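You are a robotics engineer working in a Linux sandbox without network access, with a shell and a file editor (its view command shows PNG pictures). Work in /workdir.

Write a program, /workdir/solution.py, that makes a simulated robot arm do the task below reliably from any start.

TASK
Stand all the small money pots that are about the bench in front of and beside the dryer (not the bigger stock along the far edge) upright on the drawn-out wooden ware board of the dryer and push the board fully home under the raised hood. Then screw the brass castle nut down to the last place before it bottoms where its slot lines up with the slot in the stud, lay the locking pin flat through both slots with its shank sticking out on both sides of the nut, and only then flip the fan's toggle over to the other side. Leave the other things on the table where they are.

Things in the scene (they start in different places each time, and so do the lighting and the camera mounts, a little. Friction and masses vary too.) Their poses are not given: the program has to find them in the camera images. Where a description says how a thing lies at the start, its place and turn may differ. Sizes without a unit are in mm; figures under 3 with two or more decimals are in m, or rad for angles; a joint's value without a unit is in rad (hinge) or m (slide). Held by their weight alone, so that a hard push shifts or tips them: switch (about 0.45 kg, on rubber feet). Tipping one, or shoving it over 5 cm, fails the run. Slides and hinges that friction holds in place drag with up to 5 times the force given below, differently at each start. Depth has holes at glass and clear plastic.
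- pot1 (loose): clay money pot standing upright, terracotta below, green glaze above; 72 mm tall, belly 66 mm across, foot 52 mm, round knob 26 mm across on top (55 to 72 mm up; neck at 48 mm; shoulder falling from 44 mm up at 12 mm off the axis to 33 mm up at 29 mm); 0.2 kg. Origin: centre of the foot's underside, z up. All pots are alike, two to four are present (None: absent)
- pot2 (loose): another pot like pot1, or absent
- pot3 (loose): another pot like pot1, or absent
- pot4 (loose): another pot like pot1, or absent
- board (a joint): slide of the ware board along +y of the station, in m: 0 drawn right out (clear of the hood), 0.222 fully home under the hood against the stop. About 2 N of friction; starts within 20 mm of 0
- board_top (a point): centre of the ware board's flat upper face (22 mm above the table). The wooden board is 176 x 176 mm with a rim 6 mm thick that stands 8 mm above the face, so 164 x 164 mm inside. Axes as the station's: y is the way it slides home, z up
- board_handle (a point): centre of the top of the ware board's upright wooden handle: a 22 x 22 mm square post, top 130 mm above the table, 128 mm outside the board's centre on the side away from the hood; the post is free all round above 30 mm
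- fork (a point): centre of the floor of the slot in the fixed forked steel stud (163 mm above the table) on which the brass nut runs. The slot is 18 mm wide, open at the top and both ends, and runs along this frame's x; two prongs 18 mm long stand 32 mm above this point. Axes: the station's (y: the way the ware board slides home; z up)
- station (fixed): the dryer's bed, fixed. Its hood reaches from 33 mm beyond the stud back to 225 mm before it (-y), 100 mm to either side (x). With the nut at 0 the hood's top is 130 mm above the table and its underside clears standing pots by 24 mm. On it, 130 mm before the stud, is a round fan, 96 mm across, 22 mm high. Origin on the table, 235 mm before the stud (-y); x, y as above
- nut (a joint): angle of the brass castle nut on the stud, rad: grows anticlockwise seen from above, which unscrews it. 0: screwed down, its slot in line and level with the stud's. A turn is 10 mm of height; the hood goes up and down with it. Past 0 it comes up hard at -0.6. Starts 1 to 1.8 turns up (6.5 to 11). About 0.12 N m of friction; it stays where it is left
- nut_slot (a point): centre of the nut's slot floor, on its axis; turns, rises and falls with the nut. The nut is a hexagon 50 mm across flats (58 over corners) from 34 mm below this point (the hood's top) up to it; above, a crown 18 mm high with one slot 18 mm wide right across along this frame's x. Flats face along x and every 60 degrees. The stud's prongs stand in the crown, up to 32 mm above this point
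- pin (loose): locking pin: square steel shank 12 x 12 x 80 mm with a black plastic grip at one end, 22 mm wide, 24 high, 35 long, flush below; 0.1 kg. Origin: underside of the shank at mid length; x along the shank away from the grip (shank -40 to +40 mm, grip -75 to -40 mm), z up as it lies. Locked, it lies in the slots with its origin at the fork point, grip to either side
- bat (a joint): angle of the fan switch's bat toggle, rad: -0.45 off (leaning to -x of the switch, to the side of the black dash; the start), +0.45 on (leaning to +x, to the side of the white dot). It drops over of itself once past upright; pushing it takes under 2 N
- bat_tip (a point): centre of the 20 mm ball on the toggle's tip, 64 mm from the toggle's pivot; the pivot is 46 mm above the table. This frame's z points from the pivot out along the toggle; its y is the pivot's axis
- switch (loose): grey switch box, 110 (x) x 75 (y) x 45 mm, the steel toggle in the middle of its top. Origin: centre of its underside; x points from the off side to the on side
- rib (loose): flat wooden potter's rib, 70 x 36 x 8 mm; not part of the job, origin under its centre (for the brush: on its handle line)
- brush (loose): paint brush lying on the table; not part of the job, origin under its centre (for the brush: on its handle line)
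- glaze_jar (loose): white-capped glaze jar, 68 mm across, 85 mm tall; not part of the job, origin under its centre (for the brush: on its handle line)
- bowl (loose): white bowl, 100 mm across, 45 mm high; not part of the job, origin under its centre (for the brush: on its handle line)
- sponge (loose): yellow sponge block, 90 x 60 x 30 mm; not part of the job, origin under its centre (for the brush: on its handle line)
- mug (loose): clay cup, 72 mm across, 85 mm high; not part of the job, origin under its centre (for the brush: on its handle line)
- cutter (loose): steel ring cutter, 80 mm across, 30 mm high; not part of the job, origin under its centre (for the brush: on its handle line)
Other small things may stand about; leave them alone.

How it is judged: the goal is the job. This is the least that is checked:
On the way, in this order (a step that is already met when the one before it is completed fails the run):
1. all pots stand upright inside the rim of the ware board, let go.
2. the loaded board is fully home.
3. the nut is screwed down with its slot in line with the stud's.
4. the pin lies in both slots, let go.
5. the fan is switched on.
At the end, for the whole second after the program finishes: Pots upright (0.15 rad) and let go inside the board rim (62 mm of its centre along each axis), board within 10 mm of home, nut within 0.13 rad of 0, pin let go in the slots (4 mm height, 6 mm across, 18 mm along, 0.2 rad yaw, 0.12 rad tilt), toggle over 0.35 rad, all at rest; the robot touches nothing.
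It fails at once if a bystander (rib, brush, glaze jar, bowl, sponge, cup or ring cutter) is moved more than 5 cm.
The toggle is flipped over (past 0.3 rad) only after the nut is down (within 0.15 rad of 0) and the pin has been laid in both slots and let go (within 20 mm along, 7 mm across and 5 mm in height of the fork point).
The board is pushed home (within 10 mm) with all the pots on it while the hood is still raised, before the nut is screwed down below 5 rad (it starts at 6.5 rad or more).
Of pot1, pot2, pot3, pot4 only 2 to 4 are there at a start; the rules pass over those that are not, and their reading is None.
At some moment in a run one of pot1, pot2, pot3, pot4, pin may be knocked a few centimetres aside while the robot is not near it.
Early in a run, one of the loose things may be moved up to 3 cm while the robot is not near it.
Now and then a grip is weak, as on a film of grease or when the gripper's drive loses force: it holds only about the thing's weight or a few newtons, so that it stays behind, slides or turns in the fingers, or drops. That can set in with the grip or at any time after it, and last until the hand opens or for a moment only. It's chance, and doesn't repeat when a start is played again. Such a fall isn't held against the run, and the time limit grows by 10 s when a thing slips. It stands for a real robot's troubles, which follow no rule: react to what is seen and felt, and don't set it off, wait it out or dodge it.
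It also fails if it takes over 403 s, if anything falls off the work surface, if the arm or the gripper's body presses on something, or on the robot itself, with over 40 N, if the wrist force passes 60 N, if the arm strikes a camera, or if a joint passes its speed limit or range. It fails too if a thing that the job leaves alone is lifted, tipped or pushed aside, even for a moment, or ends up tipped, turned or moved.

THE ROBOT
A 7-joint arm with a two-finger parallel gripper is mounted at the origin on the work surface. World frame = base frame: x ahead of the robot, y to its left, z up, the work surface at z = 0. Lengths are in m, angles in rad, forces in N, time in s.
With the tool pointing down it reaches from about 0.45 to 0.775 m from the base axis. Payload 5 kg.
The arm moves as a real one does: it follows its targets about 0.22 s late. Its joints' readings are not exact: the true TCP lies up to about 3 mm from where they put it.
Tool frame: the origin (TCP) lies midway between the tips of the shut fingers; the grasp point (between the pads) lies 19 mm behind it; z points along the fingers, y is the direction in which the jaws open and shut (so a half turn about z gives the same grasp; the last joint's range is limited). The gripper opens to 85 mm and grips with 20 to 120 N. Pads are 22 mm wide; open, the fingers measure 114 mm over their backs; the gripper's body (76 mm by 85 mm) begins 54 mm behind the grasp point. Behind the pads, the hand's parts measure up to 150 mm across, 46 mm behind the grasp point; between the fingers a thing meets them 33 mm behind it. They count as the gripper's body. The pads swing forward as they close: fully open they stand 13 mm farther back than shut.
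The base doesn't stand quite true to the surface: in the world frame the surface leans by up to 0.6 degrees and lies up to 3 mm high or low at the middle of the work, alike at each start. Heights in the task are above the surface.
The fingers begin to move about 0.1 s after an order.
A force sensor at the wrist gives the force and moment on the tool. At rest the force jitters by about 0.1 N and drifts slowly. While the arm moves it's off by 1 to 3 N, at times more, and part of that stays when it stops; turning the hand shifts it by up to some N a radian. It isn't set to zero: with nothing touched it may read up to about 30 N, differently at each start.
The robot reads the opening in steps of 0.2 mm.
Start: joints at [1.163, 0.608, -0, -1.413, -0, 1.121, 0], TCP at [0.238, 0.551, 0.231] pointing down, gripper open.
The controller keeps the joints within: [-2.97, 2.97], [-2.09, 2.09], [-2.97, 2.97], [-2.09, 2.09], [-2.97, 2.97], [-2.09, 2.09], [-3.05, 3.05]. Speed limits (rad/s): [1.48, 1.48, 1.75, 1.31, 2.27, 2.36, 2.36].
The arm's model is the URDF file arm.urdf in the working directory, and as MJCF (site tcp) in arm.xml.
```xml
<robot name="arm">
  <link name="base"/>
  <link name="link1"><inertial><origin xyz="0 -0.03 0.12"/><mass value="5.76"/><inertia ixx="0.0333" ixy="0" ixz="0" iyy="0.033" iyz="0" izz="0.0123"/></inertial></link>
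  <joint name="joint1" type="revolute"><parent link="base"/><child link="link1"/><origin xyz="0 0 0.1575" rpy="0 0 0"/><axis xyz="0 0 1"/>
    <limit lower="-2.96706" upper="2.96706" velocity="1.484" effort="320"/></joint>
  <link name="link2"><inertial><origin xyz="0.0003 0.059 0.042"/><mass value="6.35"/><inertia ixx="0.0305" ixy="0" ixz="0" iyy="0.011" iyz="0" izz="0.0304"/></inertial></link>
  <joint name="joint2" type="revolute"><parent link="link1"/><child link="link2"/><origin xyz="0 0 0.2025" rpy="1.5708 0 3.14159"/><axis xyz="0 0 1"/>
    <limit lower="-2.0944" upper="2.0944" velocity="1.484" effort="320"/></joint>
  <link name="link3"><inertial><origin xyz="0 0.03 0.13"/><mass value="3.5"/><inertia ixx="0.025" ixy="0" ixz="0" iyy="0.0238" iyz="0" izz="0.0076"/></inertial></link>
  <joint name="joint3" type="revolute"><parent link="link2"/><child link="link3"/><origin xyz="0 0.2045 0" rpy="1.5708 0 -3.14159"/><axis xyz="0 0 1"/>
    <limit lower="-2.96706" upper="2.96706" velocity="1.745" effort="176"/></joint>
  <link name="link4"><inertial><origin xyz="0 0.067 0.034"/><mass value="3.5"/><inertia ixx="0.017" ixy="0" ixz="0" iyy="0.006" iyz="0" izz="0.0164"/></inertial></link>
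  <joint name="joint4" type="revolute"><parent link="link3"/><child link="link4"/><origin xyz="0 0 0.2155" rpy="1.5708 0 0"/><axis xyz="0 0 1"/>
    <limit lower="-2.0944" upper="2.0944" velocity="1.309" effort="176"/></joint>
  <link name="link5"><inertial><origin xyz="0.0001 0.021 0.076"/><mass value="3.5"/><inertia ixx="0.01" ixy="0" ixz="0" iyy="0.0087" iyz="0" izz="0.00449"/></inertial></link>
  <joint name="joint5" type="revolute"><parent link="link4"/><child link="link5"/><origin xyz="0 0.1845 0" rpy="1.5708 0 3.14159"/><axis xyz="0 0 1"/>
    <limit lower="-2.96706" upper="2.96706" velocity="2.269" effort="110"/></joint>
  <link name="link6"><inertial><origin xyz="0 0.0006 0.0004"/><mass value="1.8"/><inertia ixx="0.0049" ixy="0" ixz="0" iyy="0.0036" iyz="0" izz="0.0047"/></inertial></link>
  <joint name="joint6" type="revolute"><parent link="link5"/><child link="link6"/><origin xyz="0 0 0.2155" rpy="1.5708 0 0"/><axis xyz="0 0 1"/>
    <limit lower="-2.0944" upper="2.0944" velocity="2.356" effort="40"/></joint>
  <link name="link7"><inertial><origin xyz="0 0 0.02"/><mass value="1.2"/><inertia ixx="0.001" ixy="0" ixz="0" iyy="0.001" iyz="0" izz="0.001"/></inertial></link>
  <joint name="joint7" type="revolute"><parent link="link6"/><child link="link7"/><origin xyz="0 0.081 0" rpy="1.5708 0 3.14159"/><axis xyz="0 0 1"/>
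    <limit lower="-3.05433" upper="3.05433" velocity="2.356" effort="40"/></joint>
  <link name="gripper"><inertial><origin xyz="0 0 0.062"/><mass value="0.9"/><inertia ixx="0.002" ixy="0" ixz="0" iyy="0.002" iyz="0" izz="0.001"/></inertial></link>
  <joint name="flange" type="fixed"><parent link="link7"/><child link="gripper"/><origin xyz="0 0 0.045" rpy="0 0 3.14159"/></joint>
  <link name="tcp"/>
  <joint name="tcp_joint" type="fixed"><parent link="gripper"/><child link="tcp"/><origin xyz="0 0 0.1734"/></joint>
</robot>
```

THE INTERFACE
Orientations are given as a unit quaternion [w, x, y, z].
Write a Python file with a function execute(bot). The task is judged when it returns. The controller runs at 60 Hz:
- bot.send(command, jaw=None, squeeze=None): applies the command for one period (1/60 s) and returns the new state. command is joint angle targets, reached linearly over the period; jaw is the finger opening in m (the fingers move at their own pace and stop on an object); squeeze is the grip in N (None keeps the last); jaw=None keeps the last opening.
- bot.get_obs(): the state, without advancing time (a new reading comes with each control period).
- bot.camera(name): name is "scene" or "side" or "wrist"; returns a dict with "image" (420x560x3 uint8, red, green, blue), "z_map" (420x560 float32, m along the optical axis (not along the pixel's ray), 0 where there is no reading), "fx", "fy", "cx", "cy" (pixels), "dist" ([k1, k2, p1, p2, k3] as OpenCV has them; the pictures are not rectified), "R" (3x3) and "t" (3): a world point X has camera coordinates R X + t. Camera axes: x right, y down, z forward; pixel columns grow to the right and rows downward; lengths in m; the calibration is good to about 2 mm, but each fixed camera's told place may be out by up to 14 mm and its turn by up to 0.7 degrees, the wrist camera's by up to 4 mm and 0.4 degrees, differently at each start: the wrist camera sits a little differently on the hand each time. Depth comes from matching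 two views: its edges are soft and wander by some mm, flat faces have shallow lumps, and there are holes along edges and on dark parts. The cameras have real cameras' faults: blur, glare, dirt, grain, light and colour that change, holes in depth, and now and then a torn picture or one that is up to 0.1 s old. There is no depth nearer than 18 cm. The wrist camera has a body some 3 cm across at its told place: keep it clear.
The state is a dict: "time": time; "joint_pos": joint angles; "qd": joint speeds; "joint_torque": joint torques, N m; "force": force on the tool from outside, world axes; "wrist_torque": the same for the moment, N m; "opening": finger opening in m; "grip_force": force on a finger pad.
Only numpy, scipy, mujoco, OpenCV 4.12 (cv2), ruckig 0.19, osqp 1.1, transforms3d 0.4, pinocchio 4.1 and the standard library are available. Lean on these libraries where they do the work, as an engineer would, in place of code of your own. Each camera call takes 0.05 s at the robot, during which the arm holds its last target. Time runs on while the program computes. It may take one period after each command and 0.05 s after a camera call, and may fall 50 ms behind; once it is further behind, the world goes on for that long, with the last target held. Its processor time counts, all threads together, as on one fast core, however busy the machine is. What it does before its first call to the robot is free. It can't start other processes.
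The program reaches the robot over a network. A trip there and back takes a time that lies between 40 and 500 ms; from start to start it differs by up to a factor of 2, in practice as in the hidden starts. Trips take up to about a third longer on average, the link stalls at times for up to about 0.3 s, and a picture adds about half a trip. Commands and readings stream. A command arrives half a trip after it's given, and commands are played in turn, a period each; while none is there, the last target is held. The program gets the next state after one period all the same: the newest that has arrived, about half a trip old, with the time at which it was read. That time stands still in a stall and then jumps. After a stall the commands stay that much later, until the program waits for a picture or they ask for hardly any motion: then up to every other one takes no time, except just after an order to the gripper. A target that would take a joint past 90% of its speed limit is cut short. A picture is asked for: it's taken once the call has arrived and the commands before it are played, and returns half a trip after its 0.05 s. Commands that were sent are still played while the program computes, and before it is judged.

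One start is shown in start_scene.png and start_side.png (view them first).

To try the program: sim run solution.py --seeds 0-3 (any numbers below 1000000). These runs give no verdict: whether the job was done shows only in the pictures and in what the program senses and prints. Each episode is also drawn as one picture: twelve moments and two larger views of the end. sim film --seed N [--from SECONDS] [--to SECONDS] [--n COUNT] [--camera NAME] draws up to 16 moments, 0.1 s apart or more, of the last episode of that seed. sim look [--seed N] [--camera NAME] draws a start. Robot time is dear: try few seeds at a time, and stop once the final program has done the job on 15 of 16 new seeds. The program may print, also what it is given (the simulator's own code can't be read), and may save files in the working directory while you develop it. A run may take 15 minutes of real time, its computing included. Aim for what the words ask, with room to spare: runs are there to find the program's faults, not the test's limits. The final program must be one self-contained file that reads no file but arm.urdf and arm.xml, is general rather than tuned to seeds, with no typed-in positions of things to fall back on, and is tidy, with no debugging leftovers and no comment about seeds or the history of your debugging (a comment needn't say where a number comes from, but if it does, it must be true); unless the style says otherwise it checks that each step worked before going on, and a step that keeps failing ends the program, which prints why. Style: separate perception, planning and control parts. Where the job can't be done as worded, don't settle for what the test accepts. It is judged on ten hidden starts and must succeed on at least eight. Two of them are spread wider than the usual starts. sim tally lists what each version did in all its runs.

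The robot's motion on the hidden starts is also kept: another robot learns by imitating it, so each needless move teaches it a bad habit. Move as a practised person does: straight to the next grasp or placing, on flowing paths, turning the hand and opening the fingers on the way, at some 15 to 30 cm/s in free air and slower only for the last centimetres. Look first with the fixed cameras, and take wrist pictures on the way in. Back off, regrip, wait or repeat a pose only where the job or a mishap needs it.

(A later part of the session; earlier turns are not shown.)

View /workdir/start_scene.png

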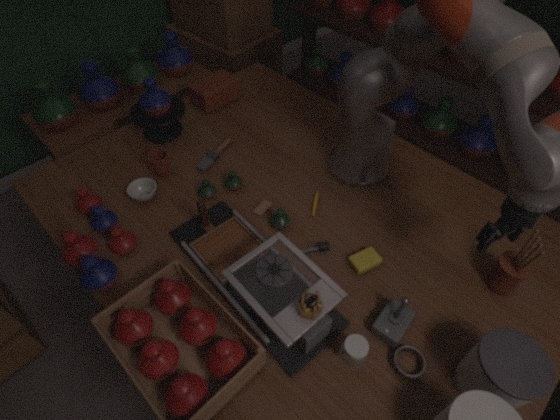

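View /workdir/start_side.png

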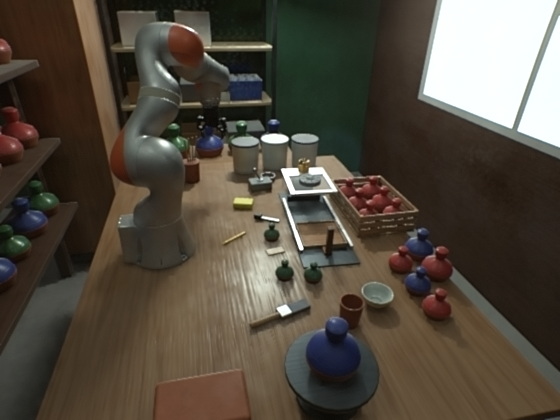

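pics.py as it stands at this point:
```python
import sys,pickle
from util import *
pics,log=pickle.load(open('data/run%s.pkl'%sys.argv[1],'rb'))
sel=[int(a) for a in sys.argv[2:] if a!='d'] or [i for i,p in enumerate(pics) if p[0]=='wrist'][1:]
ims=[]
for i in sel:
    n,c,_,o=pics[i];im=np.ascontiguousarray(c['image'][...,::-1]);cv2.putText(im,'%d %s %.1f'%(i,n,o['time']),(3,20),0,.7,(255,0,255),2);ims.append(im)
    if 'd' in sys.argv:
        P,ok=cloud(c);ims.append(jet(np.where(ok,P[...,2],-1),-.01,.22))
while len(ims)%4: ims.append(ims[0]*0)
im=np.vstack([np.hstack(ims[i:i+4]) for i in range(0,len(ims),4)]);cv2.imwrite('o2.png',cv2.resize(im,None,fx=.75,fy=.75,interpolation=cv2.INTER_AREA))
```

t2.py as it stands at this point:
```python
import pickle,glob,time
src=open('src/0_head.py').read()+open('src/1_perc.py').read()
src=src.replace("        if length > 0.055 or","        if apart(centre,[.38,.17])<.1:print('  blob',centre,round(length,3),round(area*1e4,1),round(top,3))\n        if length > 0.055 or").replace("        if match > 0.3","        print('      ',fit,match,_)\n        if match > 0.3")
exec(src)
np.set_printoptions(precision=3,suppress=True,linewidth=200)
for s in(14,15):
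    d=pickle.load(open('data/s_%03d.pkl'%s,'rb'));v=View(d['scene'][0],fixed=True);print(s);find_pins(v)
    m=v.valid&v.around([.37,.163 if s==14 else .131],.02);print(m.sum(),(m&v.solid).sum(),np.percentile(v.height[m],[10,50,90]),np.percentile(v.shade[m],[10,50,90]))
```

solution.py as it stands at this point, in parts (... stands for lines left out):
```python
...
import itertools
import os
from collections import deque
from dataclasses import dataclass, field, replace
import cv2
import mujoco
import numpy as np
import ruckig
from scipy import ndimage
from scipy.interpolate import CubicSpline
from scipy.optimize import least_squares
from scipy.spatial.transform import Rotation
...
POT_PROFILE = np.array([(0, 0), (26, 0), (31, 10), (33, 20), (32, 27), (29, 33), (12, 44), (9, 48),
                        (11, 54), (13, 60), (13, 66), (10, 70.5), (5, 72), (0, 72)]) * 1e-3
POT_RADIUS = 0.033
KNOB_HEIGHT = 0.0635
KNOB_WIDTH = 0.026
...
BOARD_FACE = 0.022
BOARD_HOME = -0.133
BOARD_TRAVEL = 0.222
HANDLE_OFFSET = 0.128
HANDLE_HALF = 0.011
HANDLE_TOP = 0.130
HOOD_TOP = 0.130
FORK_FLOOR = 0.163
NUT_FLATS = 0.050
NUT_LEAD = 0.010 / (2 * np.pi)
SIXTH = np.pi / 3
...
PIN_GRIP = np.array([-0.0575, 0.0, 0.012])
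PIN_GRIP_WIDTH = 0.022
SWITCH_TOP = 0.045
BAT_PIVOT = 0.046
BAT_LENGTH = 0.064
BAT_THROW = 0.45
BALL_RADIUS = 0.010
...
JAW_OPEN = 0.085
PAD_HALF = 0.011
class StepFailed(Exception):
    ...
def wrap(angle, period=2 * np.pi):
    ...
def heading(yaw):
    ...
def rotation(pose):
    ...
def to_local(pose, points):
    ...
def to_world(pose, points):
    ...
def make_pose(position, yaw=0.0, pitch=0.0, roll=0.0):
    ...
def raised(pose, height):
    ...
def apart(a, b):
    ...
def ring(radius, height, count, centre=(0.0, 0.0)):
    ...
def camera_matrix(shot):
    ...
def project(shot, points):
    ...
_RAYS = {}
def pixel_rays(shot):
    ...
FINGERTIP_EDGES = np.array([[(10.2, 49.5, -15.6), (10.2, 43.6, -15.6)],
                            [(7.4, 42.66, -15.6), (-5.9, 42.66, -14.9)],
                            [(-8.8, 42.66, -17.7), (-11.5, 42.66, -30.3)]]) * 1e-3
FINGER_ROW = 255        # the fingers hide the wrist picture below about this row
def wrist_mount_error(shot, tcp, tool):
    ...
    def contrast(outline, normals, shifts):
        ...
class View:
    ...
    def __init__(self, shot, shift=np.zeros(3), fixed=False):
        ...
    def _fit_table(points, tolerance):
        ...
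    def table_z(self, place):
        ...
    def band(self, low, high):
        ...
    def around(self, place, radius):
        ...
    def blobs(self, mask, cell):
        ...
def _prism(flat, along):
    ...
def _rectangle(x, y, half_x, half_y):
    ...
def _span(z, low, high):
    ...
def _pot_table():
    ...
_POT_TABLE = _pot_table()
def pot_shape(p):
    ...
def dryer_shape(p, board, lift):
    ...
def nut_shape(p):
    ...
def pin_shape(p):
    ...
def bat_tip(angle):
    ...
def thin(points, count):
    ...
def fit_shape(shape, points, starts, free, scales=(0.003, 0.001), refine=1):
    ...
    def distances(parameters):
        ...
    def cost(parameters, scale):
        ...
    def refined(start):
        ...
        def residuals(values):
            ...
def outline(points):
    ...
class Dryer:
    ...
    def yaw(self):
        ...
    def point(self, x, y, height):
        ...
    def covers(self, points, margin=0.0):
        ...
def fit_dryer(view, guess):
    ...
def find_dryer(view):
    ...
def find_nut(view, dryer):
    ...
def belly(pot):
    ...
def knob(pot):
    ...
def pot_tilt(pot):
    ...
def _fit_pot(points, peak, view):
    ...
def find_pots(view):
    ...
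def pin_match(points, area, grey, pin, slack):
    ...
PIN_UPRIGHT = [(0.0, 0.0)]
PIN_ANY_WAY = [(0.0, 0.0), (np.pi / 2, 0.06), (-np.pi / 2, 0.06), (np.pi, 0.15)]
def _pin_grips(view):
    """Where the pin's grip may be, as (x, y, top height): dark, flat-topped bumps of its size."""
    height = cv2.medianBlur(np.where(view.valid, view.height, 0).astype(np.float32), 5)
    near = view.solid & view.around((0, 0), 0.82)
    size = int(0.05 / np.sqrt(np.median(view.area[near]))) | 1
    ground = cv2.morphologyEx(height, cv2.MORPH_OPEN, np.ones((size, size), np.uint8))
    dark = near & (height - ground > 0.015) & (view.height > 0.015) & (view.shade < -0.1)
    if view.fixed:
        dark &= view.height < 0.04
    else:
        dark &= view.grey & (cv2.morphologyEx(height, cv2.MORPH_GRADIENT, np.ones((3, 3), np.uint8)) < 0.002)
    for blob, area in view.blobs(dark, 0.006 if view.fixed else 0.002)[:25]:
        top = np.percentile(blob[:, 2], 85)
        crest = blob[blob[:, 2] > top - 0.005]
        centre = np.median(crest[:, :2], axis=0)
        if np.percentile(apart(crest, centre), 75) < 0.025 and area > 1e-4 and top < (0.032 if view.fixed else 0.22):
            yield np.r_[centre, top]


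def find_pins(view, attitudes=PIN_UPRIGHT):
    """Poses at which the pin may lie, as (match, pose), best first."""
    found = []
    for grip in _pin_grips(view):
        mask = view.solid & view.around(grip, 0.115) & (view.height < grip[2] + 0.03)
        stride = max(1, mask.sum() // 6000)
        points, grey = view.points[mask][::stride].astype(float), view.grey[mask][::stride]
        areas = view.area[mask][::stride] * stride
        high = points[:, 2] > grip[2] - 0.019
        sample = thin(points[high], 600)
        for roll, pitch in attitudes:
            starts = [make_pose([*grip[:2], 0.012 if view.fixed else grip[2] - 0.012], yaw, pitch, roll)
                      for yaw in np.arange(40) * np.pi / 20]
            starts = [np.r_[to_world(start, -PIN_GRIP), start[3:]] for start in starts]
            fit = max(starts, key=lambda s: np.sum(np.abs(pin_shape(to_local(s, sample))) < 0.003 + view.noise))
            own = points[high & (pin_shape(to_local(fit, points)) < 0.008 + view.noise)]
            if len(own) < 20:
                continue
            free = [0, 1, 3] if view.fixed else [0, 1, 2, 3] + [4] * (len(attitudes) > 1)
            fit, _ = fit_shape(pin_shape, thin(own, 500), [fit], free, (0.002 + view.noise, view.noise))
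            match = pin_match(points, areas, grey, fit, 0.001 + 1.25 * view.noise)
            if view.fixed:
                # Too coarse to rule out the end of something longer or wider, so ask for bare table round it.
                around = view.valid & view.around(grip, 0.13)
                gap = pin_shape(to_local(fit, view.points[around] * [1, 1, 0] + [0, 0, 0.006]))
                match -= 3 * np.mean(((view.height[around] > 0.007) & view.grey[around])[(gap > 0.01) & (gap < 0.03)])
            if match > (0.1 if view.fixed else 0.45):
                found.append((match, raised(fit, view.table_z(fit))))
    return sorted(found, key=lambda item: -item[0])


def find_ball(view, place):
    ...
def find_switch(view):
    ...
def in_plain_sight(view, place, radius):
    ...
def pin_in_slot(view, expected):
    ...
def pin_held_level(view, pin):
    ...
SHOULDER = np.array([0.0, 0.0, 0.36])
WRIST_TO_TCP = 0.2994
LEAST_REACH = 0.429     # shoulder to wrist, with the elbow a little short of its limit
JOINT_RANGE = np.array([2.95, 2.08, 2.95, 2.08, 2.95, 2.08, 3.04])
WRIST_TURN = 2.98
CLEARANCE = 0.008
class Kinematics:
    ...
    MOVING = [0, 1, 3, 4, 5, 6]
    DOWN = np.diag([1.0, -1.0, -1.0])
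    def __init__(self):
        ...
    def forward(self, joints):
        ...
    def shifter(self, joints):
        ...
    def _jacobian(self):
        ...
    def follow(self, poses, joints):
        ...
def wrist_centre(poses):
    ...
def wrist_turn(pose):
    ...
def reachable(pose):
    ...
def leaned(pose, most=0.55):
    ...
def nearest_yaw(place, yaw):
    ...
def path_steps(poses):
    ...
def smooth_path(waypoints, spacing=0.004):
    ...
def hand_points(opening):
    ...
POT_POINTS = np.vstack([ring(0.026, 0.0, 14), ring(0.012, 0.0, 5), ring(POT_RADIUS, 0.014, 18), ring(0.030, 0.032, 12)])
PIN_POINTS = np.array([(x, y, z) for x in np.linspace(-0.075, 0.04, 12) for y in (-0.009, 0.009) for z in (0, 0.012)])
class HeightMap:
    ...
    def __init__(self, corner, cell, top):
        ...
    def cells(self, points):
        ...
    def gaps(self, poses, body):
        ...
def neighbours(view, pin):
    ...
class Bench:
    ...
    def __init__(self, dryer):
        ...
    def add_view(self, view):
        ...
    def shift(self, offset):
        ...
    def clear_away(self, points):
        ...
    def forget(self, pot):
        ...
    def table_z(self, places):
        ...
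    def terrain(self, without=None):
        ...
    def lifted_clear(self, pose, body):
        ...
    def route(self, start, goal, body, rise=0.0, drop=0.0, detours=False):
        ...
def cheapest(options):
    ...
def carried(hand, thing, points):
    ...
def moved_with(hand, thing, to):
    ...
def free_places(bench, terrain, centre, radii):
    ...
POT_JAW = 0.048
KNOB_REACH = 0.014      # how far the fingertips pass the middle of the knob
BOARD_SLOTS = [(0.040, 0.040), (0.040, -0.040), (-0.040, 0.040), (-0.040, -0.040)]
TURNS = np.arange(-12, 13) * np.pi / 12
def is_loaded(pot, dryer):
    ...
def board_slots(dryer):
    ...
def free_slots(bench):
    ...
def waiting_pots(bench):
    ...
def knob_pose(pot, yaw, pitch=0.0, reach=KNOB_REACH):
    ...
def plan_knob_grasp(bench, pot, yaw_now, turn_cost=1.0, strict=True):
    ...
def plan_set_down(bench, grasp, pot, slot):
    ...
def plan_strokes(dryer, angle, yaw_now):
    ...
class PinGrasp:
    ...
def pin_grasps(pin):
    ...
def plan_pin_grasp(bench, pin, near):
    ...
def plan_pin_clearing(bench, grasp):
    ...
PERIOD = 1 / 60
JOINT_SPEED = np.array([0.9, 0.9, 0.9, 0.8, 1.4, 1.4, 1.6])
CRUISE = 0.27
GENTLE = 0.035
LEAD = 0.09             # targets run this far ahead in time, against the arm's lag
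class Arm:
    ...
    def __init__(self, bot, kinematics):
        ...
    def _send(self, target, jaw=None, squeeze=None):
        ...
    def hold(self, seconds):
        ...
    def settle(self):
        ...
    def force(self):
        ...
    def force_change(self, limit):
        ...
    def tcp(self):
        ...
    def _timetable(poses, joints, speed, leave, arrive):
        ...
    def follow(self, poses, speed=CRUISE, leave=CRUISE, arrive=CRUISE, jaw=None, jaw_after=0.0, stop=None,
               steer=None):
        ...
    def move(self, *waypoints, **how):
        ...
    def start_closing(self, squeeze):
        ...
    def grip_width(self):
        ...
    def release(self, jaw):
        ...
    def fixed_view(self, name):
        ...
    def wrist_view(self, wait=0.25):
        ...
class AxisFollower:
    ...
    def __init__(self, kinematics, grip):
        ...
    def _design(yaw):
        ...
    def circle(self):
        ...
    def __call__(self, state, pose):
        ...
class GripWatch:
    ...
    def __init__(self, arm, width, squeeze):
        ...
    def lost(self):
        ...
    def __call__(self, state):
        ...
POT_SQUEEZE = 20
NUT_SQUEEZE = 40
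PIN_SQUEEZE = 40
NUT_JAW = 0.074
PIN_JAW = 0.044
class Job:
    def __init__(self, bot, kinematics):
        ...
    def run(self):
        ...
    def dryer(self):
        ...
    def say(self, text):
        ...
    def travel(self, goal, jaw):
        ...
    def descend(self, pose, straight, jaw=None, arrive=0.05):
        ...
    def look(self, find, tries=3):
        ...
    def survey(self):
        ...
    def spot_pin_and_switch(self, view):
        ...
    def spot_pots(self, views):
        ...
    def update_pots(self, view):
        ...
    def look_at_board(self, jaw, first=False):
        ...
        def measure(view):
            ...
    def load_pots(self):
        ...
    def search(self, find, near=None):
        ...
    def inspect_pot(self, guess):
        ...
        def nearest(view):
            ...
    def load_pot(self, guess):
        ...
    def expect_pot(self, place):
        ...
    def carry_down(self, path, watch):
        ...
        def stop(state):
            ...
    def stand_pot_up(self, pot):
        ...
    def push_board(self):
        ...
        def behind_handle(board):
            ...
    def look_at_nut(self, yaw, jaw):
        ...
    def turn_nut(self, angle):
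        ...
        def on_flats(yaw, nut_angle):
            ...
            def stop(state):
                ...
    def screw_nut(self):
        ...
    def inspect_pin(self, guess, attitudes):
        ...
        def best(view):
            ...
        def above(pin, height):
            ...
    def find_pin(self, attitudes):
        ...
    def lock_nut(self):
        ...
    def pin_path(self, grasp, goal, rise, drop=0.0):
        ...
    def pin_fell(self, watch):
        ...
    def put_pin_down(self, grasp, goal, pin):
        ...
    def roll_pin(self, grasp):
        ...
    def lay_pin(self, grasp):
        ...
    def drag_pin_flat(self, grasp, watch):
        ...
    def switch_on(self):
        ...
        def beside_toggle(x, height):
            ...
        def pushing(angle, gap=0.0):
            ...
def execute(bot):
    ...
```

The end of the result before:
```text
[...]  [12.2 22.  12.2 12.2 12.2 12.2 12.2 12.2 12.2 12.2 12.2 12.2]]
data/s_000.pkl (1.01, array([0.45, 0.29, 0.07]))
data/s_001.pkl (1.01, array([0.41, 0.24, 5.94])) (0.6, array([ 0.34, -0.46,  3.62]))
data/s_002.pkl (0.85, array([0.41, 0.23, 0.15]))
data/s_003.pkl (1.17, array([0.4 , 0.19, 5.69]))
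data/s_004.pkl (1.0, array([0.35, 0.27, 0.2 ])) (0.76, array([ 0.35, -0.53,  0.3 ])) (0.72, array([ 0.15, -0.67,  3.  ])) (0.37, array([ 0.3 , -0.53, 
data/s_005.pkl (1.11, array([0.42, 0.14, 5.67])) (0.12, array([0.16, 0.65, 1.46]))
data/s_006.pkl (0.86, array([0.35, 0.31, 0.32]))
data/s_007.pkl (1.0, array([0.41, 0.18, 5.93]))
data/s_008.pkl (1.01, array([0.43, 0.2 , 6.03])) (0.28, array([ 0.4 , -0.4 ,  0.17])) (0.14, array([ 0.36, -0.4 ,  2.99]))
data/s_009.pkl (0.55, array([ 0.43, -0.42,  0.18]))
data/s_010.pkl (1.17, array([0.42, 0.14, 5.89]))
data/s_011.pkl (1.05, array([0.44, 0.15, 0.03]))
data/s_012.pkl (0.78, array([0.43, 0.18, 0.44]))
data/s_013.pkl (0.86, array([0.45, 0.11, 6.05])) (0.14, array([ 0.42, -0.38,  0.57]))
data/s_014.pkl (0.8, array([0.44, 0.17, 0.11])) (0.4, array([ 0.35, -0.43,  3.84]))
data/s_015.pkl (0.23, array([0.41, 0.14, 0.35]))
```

```bash
cd /workdir; cat > t2.py <<'E'
import pickle,glob,time
src=open('solution.py').read()
src=src.replace("        if np.percentile(apart(crest","        if apart(centre,[.38,.17])<.1:print('  blob',centre,np.percentile(apart(crest, centre), 75),round(area*1e4,1),round(top,3))\n        if np.percentile(apart(crest").replace("            if view.fixed:\n                # Too","            m0=match\n            if view.fixed:\n                # Too").replace("            if match > (0.1","            print('      ',grip,fit,m0,match)\n            if match > (0.1")
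exec(src)
np.set_printoptions(precision=3,suppress=True,linewidth=200)
for s in(9,4,15,14,1):
    d=pickle.load(open('data/s_%03d.pkl'%s,'rb'));v=View(d['scene'][0],fixed=True);print(s);find_pins(v)
E
python3 t2.py; python3 pics.py 4 d 16 17
```

View /workdir/o2.png

```text
9
  blob [0.415 0.103] 0.023735402342922325 14.4 0.037
       [ 0.382 -0.427  0.024] [ 0.435 -0.416  0.     0.178  0.     0.   ] 1.0347369 0.5511547821671215
  blob [0.378 0.165] 0.01010714729992304 4.3 0.024
       [0.378 0.165 0.024] [0.338 0.126 0.    3.881 0.    0.   ] 0.20884827 0.05041555910541007
       [0.704 0.232 0.026] [0.682 0.289 0.    1.823 0.    0.   ] 0.5669127 -0.9858872893333435
       [0.689 0.263 0.029] [0.665 0.308 0.    2.025 0.    0.   ] 0.9525251 -0.8876157658200867
       [ 0.457 -0.421  0.017] [ 0.401 -0.411  0.     3.037  0.     0.   ] 0.25112215 -0.2980581810239886
       [ 0.527 -0.137  0.031] [ 0.544 -0.186  0.     4.963  0.     0.   ] 0.6605686 -0.1556605220125512
       [ 0.72  -0.12   0.027] [ 0.678 -0.165  0.     4.06   0.     0.   ] 0.66838074 -0.326242918609291
4
       [ 0.435 -0.672  0.03 ] [ 0.492 -0.654  0.     0.265  0.     0.   ] 0.2032507 -1.9133673696059184
       [ 0.297 -0.548  0.026] [ 0.351 -0.531  0.     0.298  0.     0.   ] 1.0548266 0.7637818411215027
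       [ 0.726 -0.221  0.029] [ 0.728 -0.163  0.     1.468  0.     0.   ] 0.19538908 -0.2005217036017698
       [0.294 0.259 0.027] [0.346 0.269 0.    0.201 0.    0.   ] 0.9958061 0.995806097984314
       [ 0.368 -0.537  0.02 ] [ 0.304 -0.534  0.     3.15   0.     0.   ] 0.72069323 0.36838006336918083
       [ 0.533 -0.194  0.029] [ 0.569 -0.144  0.     0.961  0.     0.   ] 0.30007836 -0.16050255063658436
       [ 0.222 -0.679  0.027] [ 0.151 -0.667  0.     2.997  0.     0.   ] 0.72122747 0.7212274670600891
       [ 0.55  -0.079  0.029] [ 0.613 -0.113  0.     5.909  0.     0.   ] 0.6423472 0.3466741396830632
15
       [ 0.347 -0.427  0.024] [ 0.405 -0.428  0.     0.007  0.     0.   ] 0.70619124 0.01635166954866707
  blob [0.365 0.131] 0.008547444440987933 2.5 0.023
       [0.365 0.131 0.023] [0.413 0.145 0.    0.353 0.    0.   ] 0.22962569 0.22962568700313568
14
       [ 0.395 -0.398  0.022] [ 0.35  -0.433  0.     3.845  0.     0.   ] 0.9233516 0.3999870998837124
  blob [0.391 0.169] 0.009174997036073277 5.2 0.025
       [0.391 0.169 0.025] [0.441 0.175 0.    0.112 0.    0.   ] 0.8645427 0.7988056709091977
       [ 0.524 -0.222  0.029] [ 0.564 -0.17   0.     0.951  0.     0.   ] 0.45372808 -0.27064549651395764
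       [ 0.528 -0.107  0.031] [ 0.564 -0.176  0.     5.154  0.     0.   ] 0.50137806 -0.4069552739461262
       [ 0.719 -0.213  0.03 ] [ 0.676 -0.254  0.     3.98   0.     0.   ] 0.4372751 -0.9321742666551105
       [0.545 0.456 0.031] [0.596 0.499 0.    0.662 0.    0.   ] -0.1286519 -0.8425883323974306
1
       [ 0.395 -0.434  0.025] [ 0.342 -0.459  0.     3.62   0.     0.   ] 1.0661569 0.5986243966337923
       [ 0.45  -0.669  0.029] [ 0.417 -0.627  0.     2.351  0.     0.   ] 0.53888553 -1.4057128041404767
  blob [0.354 0.254] 0.01101220604469225 3.7 0.024
       [0.354 0.254 0.024] [0.405 0.236 0.    5.937 0.    0.   ] 1.0335021 1.0131975333702745
       [ 0.402 -0.665  0.03 ] [ 0.462 -0.655  0.     0.029  0.     0.   ] 0.0944989 -1.913375113188751
```

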